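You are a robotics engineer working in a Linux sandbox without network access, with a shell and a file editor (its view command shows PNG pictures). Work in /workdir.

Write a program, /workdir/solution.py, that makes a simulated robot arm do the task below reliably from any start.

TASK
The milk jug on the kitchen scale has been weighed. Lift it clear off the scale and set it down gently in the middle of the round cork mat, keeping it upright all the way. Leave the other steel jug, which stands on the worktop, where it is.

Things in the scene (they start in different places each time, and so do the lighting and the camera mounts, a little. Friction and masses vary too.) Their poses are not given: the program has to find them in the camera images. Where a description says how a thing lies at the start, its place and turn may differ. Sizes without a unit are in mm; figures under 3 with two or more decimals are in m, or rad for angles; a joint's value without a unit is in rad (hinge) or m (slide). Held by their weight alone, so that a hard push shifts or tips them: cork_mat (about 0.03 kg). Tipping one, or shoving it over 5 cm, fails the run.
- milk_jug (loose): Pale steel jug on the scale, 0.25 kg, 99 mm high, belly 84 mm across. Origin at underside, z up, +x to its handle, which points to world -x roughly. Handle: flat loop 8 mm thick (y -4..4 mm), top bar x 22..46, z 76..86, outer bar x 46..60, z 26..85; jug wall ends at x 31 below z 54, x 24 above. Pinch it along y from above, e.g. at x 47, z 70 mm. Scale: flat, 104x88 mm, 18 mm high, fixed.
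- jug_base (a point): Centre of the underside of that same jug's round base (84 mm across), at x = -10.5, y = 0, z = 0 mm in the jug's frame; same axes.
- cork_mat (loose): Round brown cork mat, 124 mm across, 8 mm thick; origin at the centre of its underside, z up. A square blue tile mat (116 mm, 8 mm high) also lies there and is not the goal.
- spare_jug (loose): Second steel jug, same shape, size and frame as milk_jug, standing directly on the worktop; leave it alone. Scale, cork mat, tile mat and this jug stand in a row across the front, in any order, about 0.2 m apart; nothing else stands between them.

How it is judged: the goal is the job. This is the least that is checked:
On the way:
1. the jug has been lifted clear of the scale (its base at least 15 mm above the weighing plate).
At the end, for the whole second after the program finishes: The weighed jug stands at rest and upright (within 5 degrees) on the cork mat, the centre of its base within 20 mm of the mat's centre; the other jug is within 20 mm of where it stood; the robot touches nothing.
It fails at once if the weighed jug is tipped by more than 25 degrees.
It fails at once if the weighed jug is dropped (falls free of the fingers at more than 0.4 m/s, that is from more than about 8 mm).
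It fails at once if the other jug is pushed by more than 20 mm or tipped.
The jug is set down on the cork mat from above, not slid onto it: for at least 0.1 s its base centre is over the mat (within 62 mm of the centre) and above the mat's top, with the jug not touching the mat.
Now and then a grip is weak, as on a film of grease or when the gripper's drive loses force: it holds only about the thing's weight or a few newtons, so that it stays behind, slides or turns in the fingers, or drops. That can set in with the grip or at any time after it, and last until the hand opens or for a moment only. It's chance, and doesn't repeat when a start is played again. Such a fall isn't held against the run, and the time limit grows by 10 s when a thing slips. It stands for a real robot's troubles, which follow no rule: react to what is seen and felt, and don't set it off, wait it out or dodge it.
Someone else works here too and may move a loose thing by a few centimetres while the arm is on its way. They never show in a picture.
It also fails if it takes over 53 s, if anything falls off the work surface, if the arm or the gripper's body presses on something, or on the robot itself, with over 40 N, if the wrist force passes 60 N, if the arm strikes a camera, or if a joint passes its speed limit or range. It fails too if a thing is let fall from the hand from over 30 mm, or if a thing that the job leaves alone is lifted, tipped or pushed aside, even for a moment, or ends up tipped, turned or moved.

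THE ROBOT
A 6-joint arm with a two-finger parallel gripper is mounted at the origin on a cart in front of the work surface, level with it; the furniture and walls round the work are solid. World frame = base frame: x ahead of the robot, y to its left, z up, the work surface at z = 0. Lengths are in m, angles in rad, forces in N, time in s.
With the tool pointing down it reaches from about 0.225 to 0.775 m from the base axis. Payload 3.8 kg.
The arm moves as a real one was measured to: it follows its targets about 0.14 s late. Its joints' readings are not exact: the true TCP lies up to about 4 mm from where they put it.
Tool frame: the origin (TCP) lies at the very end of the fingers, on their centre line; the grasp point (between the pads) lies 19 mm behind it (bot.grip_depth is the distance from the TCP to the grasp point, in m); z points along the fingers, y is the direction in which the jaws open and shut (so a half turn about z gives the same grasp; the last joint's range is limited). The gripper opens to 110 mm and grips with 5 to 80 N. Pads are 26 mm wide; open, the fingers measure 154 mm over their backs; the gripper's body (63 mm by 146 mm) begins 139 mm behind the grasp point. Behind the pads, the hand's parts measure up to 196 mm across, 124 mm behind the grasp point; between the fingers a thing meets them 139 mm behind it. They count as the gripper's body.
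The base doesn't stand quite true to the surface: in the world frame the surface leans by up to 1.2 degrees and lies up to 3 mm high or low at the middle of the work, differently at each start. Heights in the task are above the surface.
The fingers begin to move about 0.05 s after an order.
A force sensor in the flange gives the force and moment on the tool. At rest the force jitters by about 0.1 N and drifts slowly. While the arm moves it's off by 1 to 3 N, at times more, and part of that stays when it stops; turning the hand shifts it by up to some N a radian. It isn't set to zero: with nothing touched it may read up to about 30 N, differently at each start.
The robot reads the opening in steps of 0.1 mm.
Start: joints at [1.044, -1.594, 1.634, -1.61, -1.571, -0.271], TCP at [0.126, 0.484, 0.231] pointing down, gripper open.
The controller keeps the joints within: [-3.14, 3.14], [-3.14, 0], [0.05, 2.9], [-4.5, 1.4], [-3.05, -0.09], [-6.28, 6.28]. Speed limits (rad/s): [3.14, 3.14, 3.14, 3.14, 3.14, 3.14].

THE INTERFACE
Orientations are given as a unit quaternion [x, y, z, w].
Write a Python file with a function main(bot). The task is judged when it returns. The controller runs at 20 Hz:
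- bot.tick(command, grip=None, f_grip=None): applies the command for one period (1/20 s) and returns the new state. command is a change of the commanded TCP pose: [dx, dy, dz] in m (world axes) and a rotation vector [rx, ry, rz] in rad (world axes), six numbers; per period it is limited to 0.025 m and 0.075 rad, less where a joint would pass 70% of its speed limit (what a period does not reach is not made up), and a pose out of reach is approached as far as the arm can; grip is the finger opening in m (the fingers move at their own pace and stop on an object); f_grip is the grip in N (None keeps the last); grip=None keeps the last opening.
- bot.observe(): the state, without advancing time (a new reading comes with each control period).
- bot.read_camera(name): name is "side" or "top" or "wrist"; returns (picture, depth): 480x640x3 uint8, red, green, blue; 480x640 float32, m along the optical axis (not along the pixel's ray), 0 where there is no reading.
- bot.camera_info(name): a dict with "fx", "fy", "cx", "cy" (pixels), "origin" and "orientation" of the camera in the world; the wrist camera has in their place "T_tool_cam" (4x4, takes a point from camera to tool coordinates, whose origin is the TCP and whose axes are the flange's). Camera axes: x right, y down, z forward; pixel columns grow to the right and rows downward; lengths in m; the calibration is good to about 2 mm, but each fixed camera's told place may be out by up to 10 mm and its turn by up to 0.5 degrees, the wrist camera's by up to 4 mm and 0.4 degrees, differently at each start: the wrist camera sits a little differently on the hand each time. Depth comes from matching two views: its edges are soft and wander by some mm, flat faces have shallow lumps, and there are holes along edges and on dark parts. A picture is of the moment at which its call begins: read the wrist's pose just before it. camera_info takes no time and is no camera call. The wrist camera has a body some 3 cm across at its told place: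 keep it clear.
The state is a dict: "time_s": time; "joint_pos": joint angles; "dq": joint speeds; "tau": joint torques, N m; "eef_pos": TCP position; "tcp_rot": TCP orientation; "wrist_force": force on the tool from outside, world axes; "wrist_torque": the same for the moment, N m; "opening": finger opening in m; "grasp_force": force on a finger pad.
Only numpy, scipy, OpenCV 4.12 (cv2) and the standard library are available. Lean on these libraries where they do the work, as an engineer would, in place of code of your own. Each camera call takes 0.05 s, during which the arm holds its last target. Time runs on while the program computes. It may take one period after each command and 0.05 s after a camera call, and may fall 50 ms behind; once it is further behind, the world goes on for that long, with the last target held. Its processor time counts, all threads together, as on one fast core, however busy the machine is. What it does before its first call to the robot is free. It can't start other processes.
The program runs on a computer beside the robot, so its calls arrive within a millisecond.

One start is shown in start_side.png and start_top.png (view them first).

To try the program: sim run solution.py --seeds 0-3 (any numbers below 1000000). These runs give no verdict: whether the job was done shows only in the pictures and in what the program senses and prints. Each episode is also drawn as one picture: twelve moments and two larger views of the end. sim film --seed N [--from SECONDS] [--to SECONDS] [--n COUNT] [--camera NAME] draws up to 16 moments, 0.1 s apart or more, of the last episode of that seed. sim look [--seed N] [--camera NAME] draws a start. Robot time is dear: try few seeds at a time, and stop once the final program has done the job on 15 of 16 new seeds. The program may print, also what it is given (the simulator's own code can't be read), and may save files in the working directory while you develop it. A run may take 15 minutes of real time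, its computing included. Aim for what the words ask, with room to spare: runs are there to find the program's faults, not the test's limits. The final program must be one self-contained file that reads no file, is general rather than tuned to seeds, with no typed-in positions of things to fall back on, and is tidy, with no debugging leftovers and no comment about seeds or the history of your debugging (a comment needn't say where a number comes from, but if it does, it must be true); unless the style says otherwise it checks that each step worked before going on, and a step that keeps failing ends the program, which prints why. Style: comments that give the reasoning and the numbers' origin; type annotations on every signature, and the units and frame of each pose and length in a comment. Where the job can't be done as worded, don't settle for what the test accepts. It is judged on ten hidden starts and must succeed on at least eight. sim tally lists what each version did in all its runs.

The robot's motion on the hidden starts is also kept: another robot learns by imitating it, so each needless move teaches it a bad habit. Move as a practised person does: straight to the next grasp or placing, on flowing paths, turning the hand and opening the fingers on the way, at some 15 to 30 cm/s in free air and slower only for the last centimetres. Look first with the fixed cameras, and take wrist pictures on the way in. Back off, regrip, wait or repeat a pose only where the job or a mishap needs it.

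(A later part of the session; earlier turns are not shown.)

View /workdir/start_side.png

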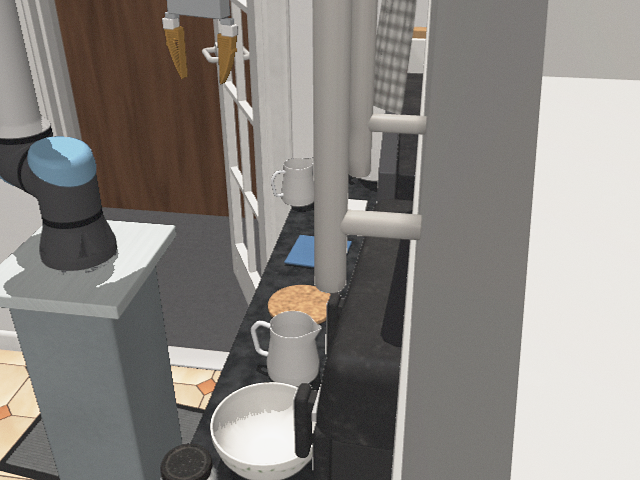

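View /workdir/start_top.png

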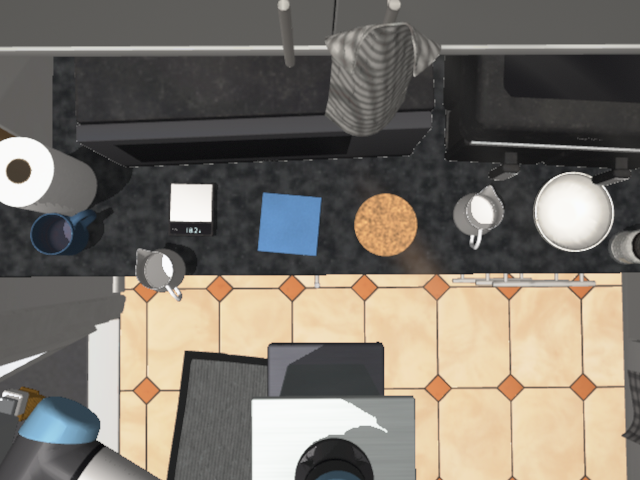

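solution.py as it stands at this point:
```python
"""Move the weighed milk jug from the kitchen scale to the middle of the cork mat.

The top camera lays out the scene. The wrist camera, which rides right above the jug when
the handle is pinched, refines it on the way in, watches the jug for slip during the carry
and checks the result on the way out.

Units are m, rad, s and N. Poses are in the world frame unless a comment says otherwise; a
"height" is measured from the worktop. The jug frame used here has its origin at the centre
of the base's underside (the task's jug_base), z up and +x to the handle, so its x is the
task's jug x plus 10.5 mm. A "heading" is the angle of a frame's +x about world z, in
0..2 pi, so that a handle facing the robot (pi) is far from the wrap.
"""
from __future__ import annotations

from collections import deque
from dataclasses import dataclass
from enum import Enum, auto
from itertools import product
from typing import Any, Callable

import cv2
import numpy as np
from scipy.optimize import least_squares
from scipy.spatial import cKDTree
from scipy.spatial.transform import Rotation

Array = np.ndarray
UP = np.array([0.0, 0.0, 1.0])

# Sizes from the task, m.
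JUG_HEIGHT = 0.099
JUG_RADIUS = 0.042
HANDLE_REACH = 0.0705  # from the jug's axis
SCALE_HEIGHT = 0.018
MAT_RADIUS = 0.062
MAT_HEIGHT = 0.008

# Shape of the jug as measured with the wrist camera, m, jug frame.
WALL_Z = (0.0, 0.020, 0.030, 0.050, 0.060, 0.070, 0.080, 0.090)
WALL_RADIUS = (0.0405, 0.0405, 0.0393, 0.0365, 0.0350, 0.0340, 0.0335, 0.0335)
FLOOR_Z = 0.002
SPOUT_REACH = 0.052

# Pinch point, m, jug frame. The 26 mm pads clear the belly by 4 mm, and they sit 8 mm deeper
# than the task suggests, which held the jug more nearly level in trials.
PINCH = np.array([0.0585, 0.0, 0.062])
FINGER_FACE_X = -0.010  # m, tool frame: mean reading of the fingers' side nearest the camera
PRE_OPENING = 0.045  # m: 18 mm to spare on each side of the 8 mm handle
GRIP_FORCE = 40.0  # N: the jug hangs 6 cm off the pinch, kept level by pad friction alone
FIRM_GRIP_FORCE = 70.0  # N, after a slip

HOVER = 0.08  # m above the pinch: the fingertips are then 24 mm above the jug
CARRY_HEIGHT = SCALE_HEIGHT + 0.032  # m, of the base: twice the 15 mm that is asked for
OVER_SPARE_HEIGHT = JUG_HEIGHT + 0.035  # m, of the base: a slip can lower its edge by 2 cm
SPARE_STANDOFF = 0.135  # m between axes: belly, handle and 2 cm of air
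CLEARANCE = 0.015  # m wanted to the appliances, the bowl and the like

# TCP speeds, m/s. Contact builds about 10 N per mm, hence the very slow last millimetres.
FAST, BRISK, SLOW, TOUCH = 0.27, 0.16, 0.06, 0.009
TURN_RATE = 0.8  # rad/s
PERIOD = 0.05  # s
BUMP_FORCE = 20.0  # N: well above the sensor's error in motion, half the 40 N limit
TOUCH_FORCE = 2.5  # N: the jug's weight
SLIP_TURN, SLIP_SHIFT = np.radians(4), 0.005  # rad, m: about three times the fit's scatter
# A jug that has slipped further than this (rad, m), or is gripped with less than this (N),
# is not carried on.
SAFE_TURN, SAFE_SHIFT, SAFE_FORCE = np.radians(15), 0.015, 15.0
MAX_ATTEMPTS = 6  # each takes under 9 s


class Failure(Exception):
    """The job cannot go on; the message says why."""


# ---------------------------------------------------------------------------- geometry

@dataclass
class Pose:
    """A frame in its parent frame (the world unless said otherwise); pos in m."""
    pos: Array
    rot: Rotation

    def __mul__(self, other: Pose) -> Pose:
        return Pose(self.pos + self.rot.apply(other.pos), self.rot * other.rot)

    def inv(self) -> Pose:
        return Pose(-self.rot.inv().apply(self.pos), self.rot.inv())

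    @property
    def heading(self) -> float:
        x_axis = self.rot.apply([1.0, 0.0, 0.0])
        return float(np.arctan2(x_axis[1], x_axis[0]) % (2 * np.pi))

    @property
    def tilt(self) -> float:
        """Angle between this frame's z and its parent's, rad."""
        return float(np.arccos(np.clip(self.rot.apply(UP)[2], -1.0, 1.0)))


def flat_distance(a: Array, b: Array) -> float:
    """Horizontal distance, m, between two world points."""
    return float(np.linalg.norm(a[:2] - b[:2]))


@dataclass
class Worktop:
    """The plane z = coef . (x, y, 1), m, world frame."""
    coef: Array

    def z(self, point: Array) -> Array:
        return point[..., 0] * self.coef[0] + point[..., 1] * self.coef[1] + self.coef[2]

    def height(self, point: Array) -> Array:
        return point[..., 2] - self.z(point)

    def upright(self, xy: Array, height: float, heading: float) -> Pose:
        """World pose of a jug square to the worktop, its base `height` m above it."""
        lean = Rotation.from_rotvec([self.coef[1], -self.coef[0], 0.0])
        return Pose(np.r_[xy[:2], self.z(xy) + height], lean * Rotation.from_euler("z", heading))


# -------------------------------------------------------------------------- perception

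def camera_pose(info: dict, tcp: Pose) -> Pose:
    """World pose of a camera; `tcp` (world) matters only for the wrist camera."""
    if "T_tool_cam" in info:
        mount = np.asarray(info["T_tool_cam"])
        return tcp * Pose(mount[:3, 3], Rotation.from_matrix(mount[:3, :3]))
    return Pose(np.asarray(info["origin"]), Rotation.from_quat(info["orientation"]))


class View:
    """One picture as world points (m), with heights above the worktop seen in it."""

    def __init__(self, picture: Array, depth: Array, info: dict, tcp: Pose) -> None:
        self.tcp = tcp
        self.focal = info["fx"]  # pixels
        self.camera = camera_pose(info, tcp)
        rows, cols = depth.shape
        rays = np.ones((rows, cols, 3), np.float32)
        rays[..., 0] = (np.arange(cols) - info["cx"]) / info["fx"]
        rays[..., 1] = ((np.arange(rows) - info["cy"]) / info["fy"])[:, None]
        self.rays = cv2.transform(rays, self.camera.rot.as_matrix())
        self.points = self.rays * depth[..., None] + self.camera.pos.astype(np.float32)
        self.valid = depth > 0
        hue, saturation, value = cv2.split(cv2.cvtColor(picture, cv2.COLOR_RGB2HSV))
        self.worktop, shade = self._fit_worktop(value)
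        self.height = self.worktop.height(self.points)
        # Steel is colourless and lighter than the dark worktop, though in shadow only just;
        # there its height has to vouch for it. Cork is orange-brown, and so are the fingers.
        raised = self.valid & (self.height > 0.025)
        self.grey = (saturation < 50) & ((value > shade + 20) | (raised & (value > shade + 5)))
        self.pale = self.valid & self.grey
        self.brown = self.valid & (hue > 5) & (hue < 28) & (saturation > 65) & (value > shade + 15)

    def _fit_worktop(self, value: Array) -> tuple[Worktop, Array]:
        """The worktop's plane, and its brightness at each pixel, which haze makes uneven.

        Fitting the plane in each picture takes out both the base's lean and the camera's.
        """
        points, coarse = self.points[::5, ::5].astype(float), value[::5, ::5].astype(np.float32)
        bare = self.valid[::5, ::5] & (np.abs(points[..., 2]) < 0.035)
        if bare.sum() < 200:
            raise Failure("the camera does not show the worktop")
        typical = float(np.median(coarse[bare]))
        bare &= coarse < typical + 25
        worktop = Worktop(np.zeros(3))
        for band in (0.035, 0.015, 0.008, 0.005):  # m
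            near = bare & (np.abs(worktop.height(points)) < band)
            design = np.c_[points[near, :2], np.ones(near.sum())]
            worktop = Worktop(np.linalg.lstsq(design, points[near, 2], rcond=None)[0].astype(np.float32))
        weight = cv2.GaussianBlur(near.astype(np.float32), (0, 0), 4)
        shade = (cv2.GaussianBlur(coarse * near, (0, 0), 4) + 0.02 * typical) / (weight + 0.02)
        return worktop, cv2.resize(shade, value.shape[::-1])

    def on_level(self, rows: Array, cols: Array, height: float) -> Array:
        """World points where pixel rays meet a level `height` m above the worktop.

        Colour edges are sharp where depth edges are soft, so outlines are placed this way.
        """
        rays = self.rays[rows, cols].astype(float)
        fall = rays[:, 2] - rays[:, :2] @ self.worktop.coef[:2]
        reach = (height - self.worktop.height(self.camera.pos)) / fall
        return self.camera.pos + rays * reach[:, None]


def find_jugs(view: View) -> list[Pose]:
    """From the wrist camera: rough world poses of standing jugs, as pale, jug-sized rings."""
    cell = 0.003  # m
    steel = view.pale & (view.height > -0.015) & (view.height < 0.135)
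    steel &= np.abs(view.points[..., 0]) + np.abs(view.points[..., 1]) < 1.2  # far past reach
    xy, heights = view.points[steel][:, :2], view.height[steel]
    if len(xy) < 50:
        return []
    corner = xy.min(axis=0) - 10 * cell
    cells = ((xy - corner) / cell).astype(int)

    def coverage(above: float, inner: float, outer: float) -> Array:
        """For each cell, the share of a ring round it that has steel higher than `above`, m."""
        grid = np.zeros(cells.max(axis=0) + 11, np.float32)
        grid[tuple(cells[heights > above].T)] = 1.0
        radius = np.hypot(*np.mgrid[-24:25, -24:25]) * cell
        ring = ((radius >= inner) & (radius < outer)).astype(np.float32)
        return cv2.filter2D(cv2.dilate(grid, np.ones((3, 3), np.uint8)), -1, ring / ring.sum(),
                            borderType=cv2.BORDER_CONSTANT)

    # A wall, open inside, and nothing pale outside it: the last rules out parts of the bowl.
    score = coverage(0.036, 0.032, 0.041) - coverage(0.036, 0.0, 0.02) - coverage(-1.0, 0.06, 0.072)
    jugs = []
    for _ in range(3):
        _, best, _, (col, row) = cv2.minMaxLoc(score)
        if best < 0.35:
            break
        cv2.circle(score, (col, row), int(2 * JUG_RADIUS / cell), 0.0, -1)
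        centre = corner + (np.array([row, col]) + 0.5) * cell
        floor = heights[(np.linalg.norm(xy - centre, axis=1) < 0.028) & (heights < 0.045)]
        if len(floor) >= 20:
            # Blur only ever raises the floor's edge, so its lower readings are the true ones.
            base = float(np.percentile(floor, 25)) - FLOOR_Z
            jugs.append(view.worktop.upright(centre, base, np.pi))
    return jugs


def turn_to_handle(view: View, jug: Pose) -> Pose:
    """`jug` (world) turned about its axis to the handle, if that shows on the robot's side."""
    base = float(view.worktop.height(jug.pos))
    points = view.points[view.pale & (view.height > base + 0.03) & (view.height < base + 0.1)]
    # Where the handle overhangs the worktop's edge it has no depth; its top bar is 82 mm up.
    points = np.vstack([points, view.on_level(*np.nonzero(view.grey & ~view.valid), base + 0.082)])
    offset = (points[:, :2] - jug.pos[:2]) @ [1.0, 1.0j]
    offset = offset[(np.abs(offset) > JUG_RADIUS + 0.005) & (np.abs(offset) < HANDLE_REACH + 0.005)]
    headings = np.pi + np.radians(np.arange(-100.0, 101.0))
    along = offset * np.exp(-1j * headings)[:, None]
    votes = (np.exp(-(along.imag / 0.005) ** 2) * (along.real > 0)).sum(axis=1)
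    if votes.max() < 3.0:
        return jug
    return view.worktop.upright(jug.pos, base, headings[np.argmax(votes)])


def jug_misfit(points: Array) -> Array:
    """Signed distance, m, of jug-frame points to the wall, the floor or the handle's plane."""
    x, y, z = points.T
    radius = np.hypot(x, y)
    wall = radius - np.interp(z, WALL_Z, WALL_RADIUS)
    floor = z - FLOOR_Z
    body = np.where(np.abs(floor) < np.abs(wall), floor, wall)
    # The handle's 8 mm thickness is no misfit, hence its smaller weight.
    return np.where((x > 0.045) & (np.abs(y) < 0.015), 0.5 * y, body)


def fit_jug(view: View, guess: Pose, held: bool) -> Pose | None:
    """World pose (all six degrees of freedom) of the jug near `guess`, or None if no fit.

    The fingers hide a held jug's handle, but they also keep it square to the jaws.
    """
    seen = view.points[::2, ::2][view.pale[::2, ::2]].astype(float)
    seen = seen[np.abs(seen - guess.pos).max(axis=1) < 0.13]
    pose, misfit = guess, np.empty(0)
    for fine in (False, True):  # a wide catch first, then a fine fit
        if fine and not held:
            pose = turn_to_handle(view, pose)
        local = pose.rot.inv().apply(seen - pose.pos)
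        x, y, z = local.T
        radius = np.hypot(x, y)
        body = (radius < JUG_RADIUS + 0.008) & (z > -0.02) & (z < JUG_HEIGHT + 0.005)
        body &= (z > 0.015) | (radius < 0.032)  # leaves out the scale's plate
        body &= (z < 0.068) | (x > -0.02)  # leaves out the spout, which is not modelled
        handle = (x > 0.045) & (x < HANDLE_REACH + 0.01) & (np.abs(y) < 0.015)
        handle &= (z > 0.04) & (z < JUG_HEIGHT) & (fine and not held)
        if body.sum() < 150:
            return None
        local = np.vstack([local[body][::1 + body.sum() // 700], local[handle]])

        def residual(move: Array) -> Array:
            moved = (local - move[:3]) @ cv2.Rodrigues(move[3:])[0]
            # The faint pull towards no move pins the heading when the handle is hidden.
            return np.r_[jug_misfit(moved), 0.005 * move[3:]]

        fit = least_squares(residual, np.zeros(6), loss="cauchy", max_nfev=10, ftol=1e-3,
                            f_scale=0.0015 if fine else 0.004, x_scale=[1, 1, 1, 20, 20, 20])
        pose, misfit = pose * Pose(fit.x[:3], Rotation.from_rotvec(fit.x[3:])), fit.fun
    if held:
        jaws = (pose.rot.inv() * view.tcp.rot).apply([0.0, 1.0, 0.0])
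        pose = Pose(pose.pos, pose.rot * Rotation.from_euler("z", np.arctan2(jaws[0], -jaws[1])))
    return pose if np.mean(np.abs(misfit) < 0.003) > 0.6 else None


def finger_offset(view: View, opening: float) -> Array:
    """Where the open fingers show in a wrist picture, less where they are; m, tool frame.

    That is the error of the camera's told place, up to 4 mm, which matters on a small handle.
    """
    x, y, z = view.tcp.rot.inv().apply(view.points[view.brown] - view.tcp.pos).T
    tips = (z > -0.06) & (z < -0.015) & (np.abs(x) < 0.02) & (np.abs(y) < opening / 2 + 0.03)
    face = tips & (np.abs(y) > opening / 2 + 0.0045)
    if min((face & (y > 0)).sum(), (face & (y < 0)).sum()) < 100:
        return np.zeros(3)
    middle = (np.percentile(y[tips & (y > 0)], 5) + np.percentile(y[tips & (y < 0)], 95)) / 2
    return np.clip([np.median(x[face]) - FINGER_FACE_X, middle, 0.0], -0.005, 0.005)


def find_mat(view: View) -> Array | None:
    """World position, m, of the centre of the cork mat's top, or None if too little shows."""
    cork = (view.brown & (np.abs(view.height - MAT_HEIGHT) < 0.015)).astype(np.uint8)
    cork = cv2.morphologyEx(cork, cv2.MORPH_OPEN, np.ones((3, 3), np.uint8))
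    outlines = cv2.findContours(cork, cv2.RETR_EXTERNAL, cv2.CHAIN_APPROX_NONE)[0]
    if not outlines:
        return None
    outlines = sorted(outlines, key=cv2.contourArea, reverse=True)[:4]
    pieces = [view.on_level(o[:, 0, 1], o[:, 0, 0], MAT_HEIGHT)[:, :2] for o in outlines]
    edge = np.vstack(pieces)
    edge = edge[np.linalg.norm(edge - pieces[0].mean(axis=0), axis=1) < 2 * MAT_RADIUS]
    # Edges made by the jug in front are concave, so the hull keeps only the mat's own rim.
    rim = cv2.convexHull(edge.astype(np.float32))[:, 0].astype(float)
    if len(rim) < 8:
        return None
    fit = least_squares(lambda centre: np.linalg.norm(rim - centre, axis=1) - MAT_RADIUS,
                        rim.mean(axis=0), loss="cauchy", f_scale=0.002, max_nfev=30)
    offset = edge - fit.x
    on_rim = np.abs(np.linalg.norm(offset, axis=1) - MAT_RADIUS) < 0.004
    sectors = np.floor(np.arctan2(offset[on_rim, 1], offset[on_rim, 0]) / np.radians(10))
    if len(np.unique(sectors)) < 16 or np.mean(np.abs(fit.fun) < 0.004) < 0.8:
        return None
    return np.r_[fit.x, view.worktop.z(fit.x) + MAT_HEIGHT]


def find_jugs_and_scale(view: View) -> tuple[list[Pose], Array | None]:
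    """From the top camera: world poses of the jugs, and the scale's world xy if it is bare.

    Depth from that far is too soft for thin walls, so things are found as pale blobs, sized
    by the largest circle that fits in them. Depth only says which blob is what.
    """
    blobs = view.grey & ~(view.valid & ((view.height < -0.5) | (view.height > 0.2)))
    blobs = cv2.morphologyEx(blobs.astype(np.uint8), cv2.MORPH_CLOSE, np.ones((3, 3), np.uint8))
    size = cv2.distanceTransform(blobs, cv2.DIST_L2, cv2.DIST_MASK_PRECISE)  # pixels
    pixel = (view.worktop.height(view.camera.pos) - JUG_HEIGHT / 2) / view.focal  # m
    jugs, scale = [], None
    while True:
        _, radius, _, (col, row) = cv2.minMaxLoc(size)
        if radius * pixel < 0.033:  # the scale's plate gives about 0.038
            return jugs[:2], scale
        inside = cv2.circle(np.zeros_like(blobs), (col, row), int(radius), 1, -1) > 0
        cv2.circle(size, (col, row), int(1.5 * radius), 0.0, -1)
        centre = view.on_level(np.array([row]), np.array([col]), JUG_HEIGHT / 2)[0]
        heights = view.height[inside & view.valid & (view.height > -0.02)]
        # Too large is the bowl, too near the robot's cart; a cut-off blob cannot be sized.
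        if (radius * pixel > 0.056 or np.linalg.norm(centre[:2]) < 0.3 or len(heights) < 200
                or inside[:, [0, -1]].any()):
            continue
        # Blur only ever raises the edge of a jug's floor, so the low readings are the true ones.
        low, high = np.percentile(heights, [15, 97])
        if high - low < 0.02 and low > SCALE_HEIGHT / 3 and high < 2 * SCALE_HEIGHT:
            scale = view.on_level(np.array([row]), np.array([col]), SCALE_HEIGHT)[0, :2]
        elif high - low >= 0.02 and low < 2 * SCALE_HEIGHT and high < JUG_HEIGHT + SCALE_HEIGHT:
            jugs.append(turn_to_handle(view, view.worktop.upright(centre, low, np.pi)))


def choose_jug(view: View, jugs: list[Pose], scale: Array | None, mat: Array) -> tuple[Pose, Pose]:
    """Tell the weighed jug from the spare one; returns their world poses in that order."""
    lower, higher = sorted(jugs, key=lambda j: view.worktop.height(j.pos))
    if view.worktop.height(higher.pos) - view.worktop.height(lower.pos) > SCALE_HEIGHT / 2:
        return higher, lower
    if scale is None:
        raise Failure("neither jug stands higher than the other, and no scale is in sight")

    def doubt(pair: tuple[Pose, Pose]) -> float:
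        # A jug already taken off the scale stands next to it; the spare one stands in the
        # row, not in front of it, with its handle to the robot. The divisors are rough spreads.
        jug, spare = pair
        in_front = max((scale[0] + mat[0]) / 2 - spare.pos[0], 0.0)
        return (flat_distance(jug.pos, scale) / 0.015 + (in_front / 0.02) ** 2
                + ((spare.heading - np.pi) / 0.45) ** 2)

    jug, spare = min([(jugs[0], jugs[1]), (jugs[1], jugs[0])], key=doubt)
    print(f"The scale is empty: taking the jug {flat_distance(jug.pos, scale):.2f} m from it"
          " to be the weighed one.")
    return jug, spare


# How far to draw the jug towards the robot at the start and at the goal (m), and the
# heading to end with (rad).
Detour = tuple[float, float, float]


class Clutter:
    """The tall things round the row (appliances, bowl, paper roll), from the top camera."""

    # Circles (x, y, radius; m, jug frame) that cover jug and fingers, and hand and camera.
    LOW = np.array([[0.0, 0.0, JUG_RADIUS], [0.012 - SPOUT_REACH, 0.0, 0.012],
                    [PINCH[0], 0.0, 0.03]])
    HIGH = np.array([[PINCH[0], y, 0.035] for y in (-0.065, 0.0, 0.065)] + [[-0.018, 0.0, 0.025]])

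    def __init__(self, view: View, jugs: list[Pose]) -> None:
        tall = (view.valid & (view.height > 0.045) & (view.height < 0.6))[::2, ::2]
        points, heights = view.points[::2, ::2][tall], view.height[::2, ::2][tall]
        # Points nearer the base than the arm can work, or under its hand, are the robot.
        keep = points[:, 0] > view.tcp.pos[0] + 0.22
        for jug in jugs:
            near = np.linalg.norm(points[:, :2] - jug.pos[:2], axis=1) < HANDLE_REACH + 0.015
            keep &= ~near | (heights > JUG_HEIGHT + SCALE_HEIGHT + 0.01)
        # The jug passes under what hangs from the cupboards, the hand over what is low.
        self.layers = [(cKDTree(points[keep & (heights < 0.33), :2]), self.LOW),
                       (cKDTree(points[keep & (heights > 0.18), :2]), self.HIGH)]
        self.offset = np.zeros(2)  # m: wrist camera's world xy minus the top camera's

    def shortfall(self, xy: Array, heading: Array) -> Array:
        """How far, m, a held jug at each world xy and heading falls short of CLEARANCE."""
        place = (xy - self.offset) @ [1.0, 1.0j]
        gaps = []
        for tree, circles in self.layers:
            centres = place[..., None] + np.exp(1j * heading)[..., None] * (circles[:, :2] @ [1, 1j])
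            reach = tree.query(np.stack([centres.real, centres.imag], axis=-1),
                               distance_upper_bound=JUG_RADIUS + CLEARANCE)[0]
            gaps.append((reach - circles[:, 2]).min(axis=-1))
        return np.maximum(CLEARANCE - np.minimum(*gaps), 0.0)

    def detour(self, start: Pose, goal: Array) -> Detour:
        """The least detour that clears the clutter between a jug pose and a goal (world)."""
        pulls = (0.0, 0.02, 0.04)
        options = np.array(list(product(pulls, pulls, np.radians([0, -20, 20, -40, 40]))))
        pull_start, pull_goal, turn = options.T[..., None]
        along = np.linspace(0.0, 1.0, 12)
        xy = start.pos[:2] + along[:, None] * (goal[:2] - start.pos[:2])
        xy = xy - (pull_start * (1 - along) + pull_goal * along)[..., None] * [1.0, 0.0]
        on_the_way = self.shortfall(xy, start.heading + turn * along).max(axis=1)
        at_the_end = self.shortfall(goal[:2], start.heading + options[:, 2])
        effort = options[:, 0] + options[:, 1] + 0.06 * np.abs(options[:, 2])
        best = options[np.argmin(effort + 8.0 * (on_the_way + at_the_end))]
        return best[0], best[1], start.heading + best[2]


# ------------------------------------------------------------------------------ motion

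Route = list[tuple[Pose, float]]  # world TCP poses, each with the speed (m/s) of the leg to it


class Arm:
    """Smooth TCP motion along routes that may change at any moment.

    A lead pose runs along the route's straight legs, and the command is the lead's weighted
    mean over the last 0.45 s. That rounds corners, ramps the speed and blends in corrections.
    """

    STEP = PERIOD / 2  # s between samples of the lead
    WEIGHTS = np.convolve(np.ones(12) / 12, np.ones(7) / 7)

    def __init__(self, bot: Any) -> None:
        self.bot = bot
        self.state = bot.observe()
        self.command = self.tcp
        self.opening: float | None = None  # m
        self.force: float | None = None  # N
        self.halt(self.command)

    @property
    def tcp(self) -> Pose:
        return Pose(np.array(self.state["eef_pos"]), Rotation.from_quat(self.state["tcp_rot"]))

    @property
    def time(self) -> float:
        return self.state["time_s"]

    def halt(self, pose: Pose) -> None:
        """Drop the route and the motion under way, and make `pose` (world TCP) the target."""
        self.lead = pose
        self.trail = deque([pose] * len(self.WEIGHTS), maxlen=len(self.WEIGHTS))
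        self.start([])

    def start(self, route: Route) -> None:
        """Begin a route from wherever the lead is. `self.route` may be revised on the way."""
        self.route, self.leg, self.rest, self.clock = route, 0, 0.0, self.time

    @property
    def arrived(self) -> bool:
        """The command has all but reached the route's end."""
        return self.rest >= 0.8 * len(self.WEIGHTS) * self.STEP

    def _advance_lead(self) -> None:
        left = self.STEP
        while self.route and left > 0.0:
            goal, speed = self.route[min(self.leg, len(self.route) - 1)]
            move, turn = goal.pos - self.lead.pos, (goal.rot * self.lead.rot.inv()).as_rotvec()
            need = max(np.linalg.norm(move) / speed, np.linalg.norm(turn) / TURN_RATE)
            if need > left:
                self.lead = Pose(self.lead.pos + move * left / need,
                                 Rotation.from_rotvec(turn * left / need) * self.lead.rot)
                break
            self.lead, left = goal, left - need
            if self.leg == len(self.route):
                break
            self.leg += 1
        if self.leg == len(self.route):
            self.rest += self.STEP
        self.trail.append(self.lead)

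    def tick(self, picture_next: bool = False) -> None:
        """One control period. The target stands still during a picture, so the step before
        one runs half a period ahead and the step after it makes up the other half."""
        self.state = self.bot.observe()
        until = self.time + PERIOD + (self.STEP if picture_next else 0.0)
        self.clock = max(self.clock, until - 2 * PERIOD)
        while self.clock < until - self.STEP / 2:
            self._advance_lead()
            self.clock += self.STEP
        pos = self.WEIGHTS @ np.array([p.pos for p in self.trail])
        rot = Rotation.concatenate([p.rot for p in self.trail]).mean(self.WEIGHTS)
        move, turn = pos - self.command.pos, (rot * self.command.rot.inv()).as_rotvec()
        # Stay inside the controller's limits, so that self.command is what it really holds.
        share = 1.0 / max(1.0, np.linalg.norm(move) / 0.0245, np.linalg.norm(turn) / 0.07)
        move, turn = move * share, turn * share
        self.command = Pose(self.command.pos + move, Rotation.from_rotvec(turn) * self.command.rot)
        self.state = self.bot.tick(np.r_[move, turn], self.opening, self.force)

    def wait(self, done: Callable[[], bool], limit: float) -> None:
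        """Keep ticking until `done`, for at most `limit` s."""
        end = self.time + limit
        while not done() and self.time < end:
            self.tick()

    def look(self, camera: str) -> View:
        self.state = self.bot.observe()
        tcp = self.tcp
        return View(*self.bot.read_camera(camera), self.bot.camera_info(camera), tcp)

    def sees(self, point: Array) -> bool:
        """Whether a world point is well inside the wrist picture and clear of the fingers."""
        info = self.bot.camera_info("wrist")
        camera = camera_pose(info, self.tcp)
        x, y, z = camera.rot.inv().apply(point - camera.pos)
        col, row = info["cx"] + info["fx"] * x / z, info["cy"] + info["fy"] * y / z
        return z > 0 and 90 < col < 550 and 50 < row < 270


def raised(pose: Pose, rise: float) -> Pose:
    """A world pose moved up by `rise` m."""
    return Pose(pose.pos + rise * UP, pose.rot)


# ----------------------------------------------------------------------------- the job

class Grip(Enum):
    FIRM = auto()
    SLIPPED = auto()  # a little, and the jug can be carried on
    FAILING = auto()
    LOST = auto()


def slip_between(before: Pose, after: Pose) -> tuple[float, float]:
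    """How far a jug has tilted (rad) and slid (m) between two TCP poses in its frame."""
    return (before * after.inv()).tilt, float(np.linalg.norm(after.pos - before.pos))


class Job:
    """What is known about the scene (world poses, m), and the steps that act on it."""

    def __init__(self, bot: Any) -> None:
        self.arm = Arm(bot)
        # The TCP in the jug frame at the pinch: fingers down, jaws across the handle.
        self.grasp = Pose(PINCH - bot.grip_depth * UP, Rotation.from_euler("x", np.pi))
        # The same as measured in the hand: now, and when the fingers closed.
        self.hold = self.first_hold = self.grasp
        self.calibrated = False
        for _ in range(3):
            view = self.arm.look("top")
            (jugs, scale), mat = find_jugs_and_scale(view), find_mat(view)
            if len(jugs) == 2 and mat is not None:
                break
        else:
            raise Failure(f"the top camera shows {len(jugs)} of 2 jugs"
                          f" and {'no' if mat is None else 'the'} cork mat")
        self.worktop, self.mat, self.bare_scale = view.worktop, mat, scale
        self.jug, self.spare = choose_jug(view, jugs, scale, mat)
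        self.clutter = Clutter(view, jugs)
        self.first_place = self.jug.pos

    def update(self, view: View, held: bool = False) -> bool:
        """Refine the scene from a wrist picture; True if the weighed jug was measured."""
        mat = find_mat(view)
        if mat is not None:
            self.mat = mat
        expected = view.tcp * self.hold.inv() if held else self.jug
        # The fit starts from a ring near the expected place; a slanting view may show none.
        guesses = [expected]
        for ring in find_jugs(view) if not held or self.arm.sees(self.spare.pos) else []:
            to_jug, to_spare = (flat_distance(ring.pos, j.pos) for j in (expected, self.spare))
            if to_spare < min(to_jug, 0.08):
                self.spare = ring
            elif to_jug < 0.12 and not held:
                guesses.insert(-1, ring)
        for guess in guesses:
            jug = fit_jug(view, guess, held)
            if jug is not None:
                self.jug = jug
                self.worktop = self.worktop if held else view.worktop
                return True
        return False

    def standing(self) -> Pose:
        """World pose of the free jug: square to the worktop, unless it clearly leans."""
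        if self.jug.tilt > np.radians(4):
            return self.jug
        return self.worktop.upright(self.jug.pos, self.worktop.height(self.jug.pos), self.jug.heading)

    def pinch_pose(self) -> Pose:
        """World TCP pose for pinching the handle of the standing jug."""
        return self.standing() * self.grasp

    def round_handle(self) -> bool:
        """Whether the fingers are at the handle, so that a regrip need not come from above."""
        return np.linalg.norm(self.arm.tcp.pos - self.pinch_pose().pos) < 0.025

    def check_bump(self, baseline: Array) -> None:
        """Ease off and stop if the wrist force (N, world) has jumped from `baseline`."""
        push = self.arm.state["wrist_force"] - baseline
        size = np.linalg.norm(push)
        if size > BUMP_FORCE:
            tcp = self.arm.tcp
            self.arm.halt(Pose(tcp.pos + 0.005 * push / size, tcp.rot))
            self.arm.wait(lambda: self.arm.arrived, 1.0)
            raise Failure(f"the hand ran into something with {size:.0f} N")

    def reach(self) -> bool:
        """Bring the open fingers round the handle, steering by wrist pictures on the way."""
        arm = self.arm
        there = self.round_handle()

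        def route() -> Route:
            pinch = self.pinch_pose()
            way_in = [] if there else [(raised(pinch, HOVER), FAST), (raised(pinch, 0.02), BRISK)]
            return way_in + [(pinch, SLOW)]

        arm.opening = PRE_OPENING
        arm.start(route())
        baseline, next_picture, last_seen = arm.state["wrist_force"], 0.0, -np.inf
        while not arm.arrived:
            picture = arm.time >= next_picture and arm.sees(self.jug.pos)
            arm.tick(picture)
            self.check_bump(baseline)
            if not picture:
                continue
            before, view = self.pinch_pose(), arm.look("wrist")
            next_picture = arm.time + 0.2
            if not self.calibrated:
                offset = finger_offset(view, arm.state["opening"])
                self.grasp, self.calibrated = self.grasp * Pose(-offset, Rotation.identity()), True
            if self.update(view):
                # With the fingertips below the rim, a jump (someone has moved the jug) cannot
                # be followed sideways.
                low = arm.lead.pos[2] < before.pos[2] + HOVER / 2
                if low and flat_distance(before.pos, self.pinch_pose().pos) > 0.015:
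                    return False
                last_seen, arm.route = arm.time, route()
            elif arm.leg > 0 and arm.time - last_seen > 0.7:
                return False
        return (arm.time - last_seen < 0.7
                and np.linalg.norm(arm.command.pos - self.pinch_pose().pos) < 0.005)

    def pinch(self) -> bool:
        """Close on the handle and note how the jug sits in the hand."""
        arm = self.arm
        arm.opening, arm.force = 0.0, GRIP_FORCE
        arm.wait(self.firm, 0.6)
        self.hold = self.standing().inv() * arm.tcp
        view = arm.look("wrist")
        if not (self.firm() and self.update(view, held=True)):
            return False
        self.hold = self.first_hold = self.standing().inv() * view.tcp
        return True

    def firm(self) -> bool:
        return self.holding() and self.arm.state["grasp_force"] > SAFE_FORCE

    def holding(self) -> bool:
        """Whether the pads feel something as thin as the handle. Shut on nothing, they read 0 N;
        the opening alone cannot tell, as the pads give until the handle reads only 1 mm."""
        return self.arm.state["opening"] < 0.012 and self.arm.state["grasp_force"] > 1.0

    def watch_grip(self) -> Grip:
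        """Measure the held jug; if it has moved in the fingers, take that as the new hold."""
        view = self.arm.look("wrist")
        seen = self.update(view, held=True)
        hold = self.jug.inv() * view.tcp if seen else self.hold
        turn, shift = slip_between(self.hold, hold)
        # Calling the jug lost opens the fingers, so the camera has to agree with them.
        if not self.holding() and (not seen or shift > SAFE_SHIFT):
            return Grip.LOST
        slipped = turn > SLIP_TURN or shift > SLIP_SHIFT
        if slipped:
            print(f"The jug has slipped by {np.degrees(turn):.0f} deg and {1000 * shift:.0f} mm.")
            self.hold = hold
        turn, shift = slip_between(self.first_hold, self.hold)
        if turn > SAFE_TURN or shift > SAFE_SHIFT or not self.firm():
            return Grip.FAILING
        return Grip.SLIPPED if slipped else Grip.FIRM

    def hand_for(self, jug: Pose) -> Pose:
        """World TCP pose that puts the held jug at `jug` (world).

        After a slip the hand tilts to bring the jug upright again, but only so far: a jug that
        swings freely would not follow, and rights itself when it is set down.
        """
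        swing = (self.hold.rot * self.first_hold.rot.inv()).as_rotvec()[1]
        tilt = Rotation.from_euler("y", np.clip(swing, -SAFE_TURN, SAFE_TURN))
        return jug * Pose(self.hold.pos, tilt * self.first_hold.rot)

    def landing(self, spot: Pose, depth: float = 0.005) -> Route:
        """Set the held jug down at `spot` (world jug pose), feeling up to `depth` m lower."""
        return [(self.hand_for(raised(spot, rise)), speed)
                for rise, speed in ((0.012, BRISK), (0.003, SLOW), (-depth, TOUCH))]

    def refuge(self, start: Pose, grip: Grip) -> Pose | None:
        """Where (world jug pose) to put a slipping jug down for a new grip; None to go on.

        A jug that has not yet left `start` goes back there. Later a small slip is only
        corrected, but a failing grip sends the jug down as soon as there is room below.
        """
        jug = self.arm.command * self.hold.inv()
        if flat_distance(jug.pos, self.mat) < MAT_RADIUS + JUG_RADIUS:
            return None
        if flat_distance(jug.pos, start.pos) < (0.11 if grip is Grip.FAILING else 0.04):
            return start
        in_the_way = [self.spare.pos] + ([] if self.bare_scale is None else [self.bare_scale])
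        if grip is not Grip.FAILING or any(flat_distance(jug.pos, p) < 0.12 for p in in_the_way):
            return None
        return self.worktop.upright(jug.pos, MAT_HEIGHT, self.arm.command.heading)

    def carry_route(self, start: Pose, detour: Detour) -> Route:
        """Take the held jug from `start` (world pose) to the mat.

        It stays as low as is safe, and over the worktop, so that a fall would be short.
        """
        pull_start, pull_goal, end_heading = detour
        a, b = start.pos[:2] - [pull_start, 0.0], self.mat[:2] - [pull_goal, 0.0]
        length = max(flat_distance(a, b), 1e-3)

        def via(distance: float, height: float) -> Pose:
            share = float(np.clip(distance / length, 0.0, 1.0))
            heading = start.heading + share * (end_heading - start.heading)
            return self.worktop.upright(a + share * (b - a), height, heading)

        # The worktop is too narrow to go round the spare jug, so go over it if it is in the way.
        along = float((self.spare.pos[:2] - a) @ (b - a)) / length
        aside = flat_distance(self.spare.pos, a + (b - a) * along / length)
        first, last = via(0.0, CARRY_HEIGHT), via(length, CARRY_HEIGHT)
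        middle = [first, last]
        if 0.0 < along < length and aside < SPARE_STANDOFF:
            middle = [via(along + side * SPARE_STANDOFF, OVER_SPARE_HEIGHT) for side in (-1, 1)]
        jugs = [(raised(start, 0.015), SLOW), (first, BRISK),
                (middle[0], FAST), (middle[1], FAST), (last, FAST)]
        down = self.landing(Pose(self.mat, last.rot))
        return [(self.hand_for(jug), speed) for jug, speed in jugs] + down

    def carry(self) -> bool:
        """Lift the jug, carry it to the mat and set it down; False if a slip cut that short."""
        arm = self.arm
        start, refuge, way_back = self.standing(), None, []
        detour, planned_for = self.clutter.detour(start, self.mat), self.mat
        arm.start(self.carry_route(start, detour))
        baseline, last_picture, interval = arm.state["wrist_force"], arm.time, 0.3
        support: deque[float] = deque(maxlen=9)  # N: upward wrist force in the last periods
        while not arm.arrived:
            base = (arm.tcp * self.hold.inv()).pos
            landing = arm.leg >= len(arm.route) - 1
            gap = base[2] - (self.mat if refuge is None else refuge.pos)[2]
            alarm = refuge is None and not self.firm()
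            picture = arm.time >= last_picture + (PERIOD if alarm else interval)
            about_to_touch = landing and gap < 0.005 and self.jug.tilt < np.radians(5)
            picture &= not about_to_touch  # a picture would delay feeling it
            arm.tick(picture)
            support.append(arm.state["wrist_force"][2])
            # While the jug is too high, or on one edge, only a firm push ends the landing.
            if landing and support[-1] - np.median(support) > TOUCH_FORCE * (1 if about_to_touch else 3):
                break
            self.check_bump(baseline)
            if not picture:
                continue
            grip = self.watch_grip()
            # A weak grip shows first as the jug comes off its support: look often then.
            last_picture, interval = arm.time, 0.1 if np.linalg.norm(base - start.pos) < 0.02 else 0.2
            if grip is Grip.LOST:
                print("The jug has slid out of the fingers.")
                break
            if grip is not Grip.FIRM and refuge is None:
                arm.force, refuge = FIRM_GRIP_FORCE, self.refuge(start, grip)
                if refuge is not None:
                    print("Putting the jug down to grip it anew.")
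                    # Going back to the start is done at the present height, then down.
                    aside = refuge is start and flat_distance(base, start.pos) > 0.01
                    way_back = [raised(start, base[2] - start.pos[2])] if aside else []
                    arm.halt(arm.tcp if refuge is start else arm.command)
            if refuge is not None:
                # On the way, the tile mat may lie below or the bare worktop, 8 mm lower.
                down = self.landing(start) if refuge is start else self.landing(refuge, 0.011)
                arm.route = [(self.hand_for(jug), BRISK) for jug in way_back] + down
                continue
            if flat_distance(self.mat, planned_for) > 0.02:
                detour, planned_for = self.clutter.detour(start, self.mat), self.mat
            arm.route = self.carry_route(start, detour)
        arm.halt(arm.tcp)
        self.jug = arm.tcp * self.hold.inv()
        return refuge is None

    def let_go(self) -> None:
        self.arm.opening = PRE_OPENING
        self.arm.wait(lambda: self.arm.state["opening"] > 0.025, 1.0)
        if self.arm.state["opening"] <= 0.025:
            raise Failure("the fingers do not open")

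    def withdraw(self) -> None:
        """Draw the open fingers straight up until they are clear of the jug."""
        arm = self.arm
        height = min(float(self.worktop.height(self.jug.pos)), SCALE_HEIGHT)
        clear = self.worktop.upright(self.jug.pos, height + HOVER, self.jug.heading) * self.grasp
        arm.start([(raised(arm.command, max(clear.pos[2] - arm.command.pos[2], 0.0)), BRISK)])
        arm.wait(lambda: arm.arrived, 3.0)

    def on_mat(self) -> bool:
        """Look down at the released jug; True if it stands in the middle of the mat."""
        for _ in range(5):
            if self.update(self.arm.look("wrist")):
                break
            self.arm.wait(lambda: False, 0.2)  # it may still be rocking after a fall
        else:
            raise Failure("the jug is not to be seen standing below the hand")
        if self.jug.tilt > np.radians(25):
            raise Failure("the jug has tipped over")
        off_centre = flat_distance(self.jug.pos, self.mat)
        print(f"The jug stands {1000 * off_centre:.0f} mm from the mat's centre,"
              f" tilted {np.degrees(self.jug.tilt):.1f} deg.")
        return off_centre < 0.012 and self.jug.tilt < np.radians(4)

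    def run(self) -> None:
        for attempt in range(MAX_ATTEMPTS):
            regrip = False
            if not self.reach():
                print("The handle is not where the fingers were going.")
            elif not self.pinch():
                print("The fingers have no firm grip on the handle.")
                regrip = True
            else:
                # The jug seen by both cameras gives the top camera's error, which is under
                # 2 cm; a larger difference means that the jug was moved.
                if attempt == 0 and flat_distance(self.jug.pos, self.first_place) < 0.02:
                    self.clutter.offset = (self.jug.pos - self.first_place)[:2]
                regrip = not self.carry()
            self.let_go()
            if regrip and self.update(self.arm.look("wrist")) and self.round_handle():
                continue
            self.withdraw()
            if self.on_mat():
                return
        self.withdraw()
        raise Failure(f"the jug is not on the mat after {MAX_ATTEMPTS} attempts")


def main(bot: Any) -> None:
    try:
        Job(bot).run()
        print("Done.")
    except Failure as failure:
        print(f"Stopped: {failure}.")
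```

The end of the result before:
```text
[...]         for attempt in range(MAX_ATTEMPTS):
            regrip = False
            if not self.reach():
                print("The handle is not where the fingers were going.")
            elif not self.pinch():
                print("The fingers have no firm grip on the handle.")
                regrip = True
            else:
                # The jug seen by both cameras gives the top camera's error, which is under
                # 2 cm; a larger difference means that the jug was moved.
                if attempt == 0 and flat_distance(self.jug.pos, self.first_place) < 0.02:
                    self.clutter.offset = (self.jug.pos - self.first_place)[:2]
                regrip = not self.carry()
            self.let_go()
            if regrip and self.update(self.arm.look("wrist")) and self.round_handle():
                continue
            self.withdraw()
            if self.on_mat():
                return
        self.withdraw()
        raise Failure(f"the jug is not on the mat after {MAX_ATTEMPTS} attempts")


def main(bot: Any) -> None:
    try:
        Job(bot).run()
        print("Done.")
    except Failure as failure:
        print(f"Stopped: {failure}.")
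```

```bash
cd /workdir; python3 - <<'E'
s=open('solution.py').read()
def rep(a,b):
    global s
    assert s.count(a)==1,(a,s.count(a)); s=s.replace(a,b)
rep("        raised = self.valid & (self.height > 0.025)\n","        high = self.valid & (self.height > 0.025)\n")
rep("(raised & (value","(high & (value")
rep("            worktop = Worktop(np.linalg.lstsq(design, points[near, 2], rcond=None)[0].astype(np.float32))",
"            coef = np.linalg.lstsq(design, points[near, 2], rcond=None)[0]\n            worktop = Worktop(coef.astype(np.float32))")
rep("            centres = place[..., None] + np.exp(1j * heading)[..., None] * (circles[:, :2] @ [1, 1j])",
"            arms = circles[:, :2] @ [1.0, 1.0j]\n            centres = place[..., None] + np.exp(1j * heading)[..., None] * arms")
rep("        return self.worktop.upright(self.jug.pos, self.worktop.height(self.jug.pos), self.jug.heading)",
"        height = float(self.worktop.height(self.jug.pos))\n        return self.worktop.upright(self.jug.pos, height, self.jug.heading)")
rep("            if landing and support[-1] - np.median(support) > TOUCH_FORCE * (1 if about_to_touch else 3):",
"            enough = TOUCH_FORCE if about_to_touch else 3 * TOUCH_FORCE\n            if landing and support[-1] - np.median(support) > enough:")
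rep("            last_picture, interval = arm.time, 0.1 if np.linalg.norm(base - start.pos) < 0.02 else 0.2",
"            last_picture = arm.time\n            interval = 0.1 if np.linalg.norm(base - start.pos) < 0.02 else 0.2  # s")
rep("MAX_ATTEMPTS = 6  # each takes under 9 s","MAX_ATTEMPTS = 6  # about as many as the time limit allows")
rep("# rad, m: about three times the fit's scatter","# rad, m: more than fit scatter and pad give")
rep("""which is under
                # 2 cm; a larger difference means that the jug was moved.""","""as a rule under
                # 2 cm; a larger difference is taken to mean that the jug was moved.""")
rep("CARRY_HEIGHT = SCALE_HEIGHT + 0.032  # m, of the base: twice the 15 mm that is asked for","CARRY_HEIGHT = SCALE_HEIGHT + 0.032  # m, of the base: about twice the 15 mm that is asked for")
rep('''    def firm(self) -> bool:
''','''    def firm(self) -> bool:
        """Whether the handle is gripped hard enough to carry the jug."""
''')
rep('''    def let_go(self) -> None:
''','''    def let_go(self) -> None:
        """Open the fingers until they are well off the handle."""
''')
rep('''    def run(self) -> None:
''','''    def run(self) -> None:
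        """Reach, pinch, carry, let go and check; after a mishap, go on from where the jug is."""
''')
rep('''    def look(self, camera: str) -> View:
''','''    def look(self, camera: str) -> View:
        """Take a picture, with the TCP pose read just before it."""
''')
rep('''    def tcp(self) -> Pose:
''','''    def tcp(self) -> Pose:
        """The measured world pose of the TCP."""
''')
rep("        self.first_place = self.jug.pos\n","        self.first_place = self.jug.pos  # m, world, as the top camera has it\n")
open('solution.py','w').write(s)
E
awk 'length>100{print FNR": "length}' solution.py; sed -n 318,585p solution.py; sim run solution.py --seeds 1000-1007 | grep -v printed
```

```text
    fit = least_squares(lambda centre: np.linalg.norm(rim - centre, axis=1) - MAT_RADIUS,
                        rim.mean(axis=0), loss="cauchy", f_scale=0.002, max_nfev=30)
    offset = edge - fit.x
    on_rim = np.abs(np.linalg.norm(offset, axis=1) - MAT_RADIUS) < 0.004
    sectors = np.floor(np.arctan2(offset[on_rim, 1], offset[on_rim, 0]) / np.radians(10))
    if len(np.unique(sectors)) < 16 or np.mean(np.abs(fit.fun) < 0.004) < 0.8:
        return None
    return np.r_[fit.x, view.worktop.z(fit.x) + MAT_HEIGHT]


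def find_jugs_and_scale(view: View) -> tuple[list[Pose], Array | None]:
    """From the top camera: world poses of the jugs, and the scale's world xy if it is bare.

    Depth from that far is too soft for thin walls, so things are found as pale blobs, sized
    by the largest circle that fits in them. Depth only says which blob is what.
    """
    blobs = view.grey & ~(view.valid & ((view.height < -0.5) | (view.height > 0.2)))
    blobs = cv2.morphologyEx(blobs.astype(np.uint8), cv2.MORPH_CLOSE, np.ones((3, 3), np.uint8))
    size = cv2.distanceTransform(blobs, cv2.DIST_L2, cv2.DIST_MASK_PRECISE)  # pixels
    pixel = (view.worktop.height(view.camera.pos) - JUG_HEIGHT / 2) / view.focal  # m
    jugs, scale = [], None
    while True:
        _, radius, _, (col, row) = cv2.minMaxLoc(size)
        if radius * pixel < 0.033:  # the scale's plate gives about 0.038
            return jugs[:2], scale
        inside = cv2.circle(np.zeros_like(blobs), (col, row), int(radius), 1, -1) > 0
        cv2.circle(size, (col, row), int(1.5 * radius), 0.0, -1)
        centre = view.on_level(np.array([row]), np.array([col]), JUG_HEIGHT / 2)[0]
        heights = view.height[inside & view.valid & (view.height > -0.02)]
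        # Too large is the bowl, too near the robot's cart; a cut-off blob cannot be sized.
        if (radius * pixel > 0.056 or np.linalg.norm(centre[:2]) < 0.3 or len(heights) < 200
                or inside[:, [0, -1]].any()):
            continue
        # Blur only ever raises the edge of a jug's floor, so the low readings are the true ones.
        low, high = np.percentile(heights, [15, 97])
        if high - low < 0.02 and low > SCALE_HEIGHT / 3 and high < 2 * SCALE_HEIGHT:
            scale = view.on_level(np.array([row]), np.array([col]), SCALE_HEIGHT)[0, :2]
        elif high - low >= 0.02 and low < 2 * SCALE_HEIGHT and high < JUG_HEIGHT + SCALE_HEIGHT:
            jugs.append(turn_to_handle(view, view.worktop.upright(centre, low, np.pi)))


def choose_jug(view: View, jugs: list[Pose], scale: Array | None, mat: Array) -> tuple[Pose, Pose]:
    """Tell the weighed jug from the spare one; returns their world poses in that order."""
    lower, higher = sorted(jugs, key=lambda j: view.worktop.height(j.pos))
    if view.worktop.height(higher.pos) - view.worktop.height(lower.pos) > SCALE_HEIGHT / 2:
        return higher, lower
    if scale is None:
        raise Failure("neither jug stands higher than the other, and no scale is in sight")

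    def doubt(pair: tuple[Pose, Pose]) -> float:
        # A jug already taken off the scale stands next to it; the spare one stands in the
        # row, not in front of it, with its handle to the robot. The divisors are rough spreads.
        jug, spare = pair
        in_front = max((scale[0] + mat[0]) / 2 - spare.pos[0], 0.0)
        return (flat_distance(jug.pos, scale) / 0.015 + (in_front / 0.02) ** 2
                + ((spare.heading - np.pi) / 0.45) ** 2)

    jug, spare = min([(jugs[0], jugs[1]), (jugs[1], jugs[0])], key=doubt)
    print(f"The scale is empty: taking the jug {flat_distance(jug.pos, scale):.2f} m from it"
          " to be the weighed one.")
    return jug, spare


# How far to draw the jug towards the robot at the start and at the goal (m), and the
# heading to end with (rad).
Detour = tuple[float, float, float]


class Clutter:
    """The tall things round the row (appliances, bowl, paper roll), from the top camera."""

    # Circles (x, y, radius; m, jug frame) that cover jug and fingers, and hand and camera.
    LOW = np.array([[0.0, 0.0, JUG_RADIUS], [0.012 - SPOUT_REACH, 0.0, 0.012],
                    [PINCH[0], 0.0, 0.03]])
    HIGH = np.array([[PINCH[0], y, 0.035] for y in (-0.065, 0.0, 0.065)] + [[-0.018, 0.0, 0.025]])

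    def __init__(self, view: View, jugs: list[Pose]) -> None:
        tall = (view.valid & (view.height > 0.045) & (view.height < 0.6))[::2, ::2]
        points, heights = view.points[::2, ::2][tall], view.height[::2, ::2][tall]
        # Points nearer the base than the arm can work, or under its hand, are the robot.
        keep = points[:, 0] > view.tcp.pos[0] + 0.22
        for jug in jugs:
            near = np.linalg.norm(points[:, :2] - jug.pos[:2], axis=1) < HANDLE_REACH + 0.015
            keep &= ~near | (heights > JUG_HEIGHT + SCALE_HEIGHT + 0.01)
        # The jug passes under what hangs from the cupboards, the hand over what is low.
        self.layers = [(cKDTree(points[keep & (heights < 0.33), :2]), self.LOW),
                       (cKDTree(points[keep & (heights > 0.18), :2]), self.HIGH)]
        self.offset = np.zeros(2)  # m: wrist camera's world xy minus the top camera's

    def shortfall(self, xy: Array, heading: Array) -> Array:
        """How far, m, a held jug at each world xy and heading falls short of CLEARANCE."""
        place = (xy - self.offset) @ [1.0, 1.0j]
        gaps = []
        for tree, circles in self.layers:
            arms = circles[:, :2] @ [1.0, 1.0j]
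            centres = place[..., None] + np.exp(1j * heading)[..., None] * arms
            reach = tree.query(np.stack([centres.real, centres.imag], axis=-1),
                               distance_upper_bound=JUG_RADIUS + CLEARANCE)[0]
            gaps.append((reach - circles[:, 2]).min(axis=-1))
        return np.maximum(CLEARANCE - np.minimum(*gaps), 0.0)

    def detour(self, start: Pose, goal: Array) -> Detour:
        """The least detour that clears the clutter between a jug pose and a goal (world)."""
        pulls = (0.0, 0.02, 0.04)
        options = np.array(list(product(pulls, pulls, np.radians([0, -20, 20, -40, 40]))))
        pull_start, pull_goal, turn = options.T[..., None]
        along = np.linspace(0.0, 1.0, 12)
        xy = start.pos[:2] + along[:, None] * (goal[:2] - start.pos[:2])
        xy = xy - (pull_start * (1 - along) + pull_goal * along)[..., None] * [1.0, 0.0]
        on_the_way = self.shortfall(xy, start.heading + turn * along).max(axis=1)
        at_the_end = self.shortfall(goal[:2], start.heading + options[:, 2])
        effort = options[:, 0] + options[:, 1] + 0.06 * np.abs(options[:, 2])
        best = options[np.argmin(effort + 8.0 * (on_the_way + at_the_end))]
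        return best[0], best[1], start.heading + best[2]


# ------------------------------------------------------------------------------ motion

Route = list[tuple[Pose, float]]  # world TCP poses, each with the speed (m/s) of the leg to it


class Arm:
    """Smooth TCP motion along routes that may change at any moment.

    A lead pose runs along the route's straight legs, and the command is the lead's weighted
    mean over the last 0.45 s. That rounds corners, ramps the speed and blends in corrections.
    """

    STEP = PERIOD / 2  # s between samples of the lead
    WEIGHTS = np.convolve(np.ones(12) / 12, np.ones(7) / 7)

    def __init__(self, bot: Any) -> None:
        self.bot = bot
        self.state = bot.observe()
        self.command = self.tcp
        self.opening: float | None = None  # m
        self.force: float | None = None  # N
        self.halt(self.command)

    @property
    def tcp(self) -> Pose:
        """The measured world pose of the TCP."""
        return Pose(np.array(self.state["eef_pos"]), Rotation.from_quat(self.state["tcp_rot"]))

    @property
    def time(self) -> float:
        return self.state["time_s"]

    def halt(self, pose: Pose) -> None:
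        """Drop the route and the motion under way, and make `pose` (world TCP) the target."""
        self.lead = pose
        self.trail = deque([pose] * len(self.WEIGHTS), maxlen=len(self.WEIGHTS))
        self.start([])

    def start(self, route: Route) -> None:
        """Begin a route from wherever the lead is. `self.route` may be revised on the way."""
        self.route, self.leg, self.rest, self.clock = route, 0, 0.0, self.time

    @property
    def arrived(self) -> bool:
        """The command has all but reached the route's end."""
        return self.rest >= 0.8 * len(self.WEIGHTS) * self.STEP

    def _advance_lead(self) -> None:
        left = self.STEP
        while self.route and left > 0.0:
            goal, speed = self.route[min(self.leg, len(self.route) - 1)]
            move, turn = goal.pos - self.lead.pos, (goal.rot * self.lead.rot.inv()).as_rotvec()
            need = max(np.linalg.norm(move) / speed, np.linalg.norm(turn) / TURN_RATE)
            if need > left:
                self.lead = Pose(self.lead.pos + move * left / need,
                                 Rotation.from_rotvec(turn * left / need) * self.lead.rot)
                break
            self.lead, left = goal, left - need
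            if self.leg == len(self.route):
                break
            self.leg += 1
        if self.leg == len(self.route):
            self.rest += self.STEP
        self.trail.append(self.lead)

    def tick(self, picture_next: bool = False) -> None:
        """One control period. The target stands still during a picture, so the step before
        one runs half a period ahead and the step after it makes up the other half."""
        self.state = self.bot.observe()
        until = self.time + PERIOD + (self.STEP if picture_next else 0.0)
        self.clock = max(self.clock, until - 2 * PERIOD)
        while self.clock < until - self.STEP / 2:
            self._advance_lead()
            self.clock += self.STEP
        pos = self.WEIGHTS @ np.array([p.pos for p in self.trail])
        rot = Rotation.concatenate([p.rot for p in self.trail]).mean(self.WEIGHTS)
        move, turn = pos - self.command.pos, (rot * self.command.rot.inv()).as_rotvec()
        # Stay inside the controller's limits, so that self.command is what it really holds.
        share = 1.0 / max(1.0, np.linalg.norm(move) / 0.0245, np.linalg.norm(turn) / 0.07)
        move, turn = move * share, turn * share
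        self.command = Pose(self.command.pos + move, Rotation.from_rotvec(turn) * self.command.rot)
        self.state = self.bot.tick(np.r_[move, turn], self.opening, self.force)

    def wait(self, done: Callable[[], bool], limit: float) -> None:
        """Keep ticking until `done`, for at most `limit` s."""
        end = self.time + limit
        while not done() and self.time < end:
            self.tick()

    def look(self, camera: str) -> View:
        """Take a picture, with the TCP pose read just before it."""
        self.state = self.bot.observe()
        tcp = self.tcp
        return View(*self.bot.read_camera(camera), self.bot.camera_info(camera), tcp)

    def sees(self, point: Array) -> bool:
        """Whether a world point is well inside the wrist picture and clear of the fingers."""
        info = self.bot.camera_info("wrist")
        camera = camera_pose(info, self.tcp)
        x, y, z = camera.rot.inv().apply(point - camera.pos)
        col, row = info["cx"] + info["fx"] * x / z, info["cy"] + info["fy"] * y / z
        return z > 0 and 90 < col < 550 and 50 < row < 270


def raised(pose: Pose, rise: float) -> Pose:
    """A world pose moved up by `rise` m."""
    return Pose(pose.pos + rise * UP, pose.rot)


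# ----------------------------------------------------------------------------- the job

class Grip(Enum):
    FIRM = auto()
    SLIPPED = auto()  # a little, and the jug can be carried on
    FAILING = auto()
    LOST = auto()


def slip_between(before: Pose, after: Pose) -> tuple[float, float]:
    """How far a jug has tilted (rad) and slid (m) between two TCP poses in its frame."""
    return (before * after.inv()).tilt, float(np.linalg.norm(after.pos - before.pos))


class Job:
    """What is known about the scene (world poses, m), and the steps that act on it."""

    def __init__(self, bot: Any) -> None:
        self.arm = Arm(bot)
        # The TCP in the jug frame at the pinch: fingers down, jaws across the handle.
        self.grasp = Pose(PINCH - bot.grip_depth * UP, Rotation.from_euler("x", np.pi))
        # The same as measured in the hand: now, and when the fingers closed.
        self.hold = self.first_hold = self.grasp
        self.calibrated = False
        for _ in range(3):
            view = self.arm.look("top")
            (jugs, scale), mat = find_jugs_and_scale(view), find_mat(view)
            if len(jugs) == 2 and mat is not None:
                break
        else:
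            raise Failure(f"the top camera shows {len(jugs)} of 2 jugs"
                          f" and {'no' if mat is None else 'the'} cork mat")
        self.worktop, self.mat, self.bare_scale = view.worktop, mat, scale
        self.jug, self.spare = choose_jug(view, jugs, scale, mat)
        self.clutter = Clutter(view, jugs)
        self.first_place = self.jug.pos  # m, world, as the top camera has it

    def update(self, view: View, held: bool = False) -> bool:
        """Refine the scene from a wrist picture; True if the weighed jug was measured."""
        mat = find_mat(view)
        if mat is not None:
            self.mat = mat
        expected = view.tcp * self.hold.inv() if held else self.jug
seed 1000: ran (9.21 s, 0.16 s of it while the program computed)
  peaks (forces smoothed over 0.04 s; joint_speed as a share of its limit): {'wrist_N': 5.58, 'joint_speed': 0.31}; upsets: ['cork_mat was moved 30 mm at 2.2 s']
    The jug stands 1 mm from the mat's centre, tilted 1.7 deg.
    Done.
seed 1001: ran (10.91 s, 0.11 s of it while the program computed)
  peaks (forces smoothed over 0.04 s; joint_speed as a share of its limit): {'wrist_N': 4.03, 'joint_speed': 0.32}; upsets: ['cork_mat was moved 31 mm at 7.3 s']
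    The jug stands 0 mm from the mat's centre, tilted 1.4 deg.
    Done.
seed 1002: ran (8.67 s, 0.12 s of it while the program computed)
  peaks (forces smoothed over 0.04 s; joint_speed as a share of its limit): {'wrist_N': 4.41, 'joint_speed': 0.37}
    The jug stands 5 mm from the mat's centre, tilted 0.7 deg.
    Done.
seed 1003: ran (8.25 s, 0.1 s of it while the program computed)
  peaks (forces smoothed over 0.04 s; joint_speed as a share of its limit): {'wrist_N': 3.81, 'joint_speed': 0.26}; upsets: ['cork_mat was moved 34 mm at 2.6 s']
    The jug stands 2 mm from the mat's centre, tilted 1.1 deg.
    Done.
seed 1004: ran (8.65 s, 0.05 s of it while the program computed)
  peaks (forces smoothed over 0.04 s; joint_speed as a share of its limit): {'wrist_N': 4.79, 'joint_speed': 0.24}; upsets: ['cork_mat was moved 32 mm at 4.8 s']
    The jug stands 2 mm from the mat's centre, tilted 0.6 deg.
    Done.
seed 1005: ran (8.85 s, 0.05 s of it while the program computed)
  peaks (forces smoothed over 0.04 s; joint_speed as a share of its limit): {'wrist_N': 5.05, 'joint_speed': 0.23}
    The jug stands 2 mm from the mat's centre, tilted 1.2 deg.
    Done.
seed 1006: ran (8.3 s)
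  peaks (forces smoothed over 0.04 s; joint_speed as a share of its limit): {'wrist_N': 4.69, 'joint_speed': 0.26}; upsets: ['cork_mat was moved 27 mm at 2.1 s']
    The jug stands 1 mm from the mat's centre, tilted 1.3 deg.
    Done.
seed 1007: ran (7.9 s, 0.1 s of it while the program computed)
  peaks (forces smoothed over 0.04 s; joint_speed as a share of its limit): {'wrist_N': 4.21, 'joint_speed': 0.25}; upsets: ['cork_mat was moved 19 mm at 3.9 s']
    The jug stands 2 mm from the mat's centre, tilted 1.0 deg.
    Done.
seed 1000 drawn, picture: /workdir/pics/film_49_1000.png
seed 1001 drawn, picture: /workdir/pics/film_49_1001.png
seed 1002 drawn, picture: /workdir/pics/film_49_1002.png
seed 1003 drawn, picture: /workdir/pics/film_49_1003.png
seed 1004 drawn, picture: /workdir/pics/film_49_1004.png
seed 1005 drawn, picture: /workdir/pics/film_49_1005.png
seed 1006 drawn, picture: /workdir/pics/film_49_1006.png
seed 1007 drawn, picture: /workdir/pics/film_49_1007.png
8 run
```

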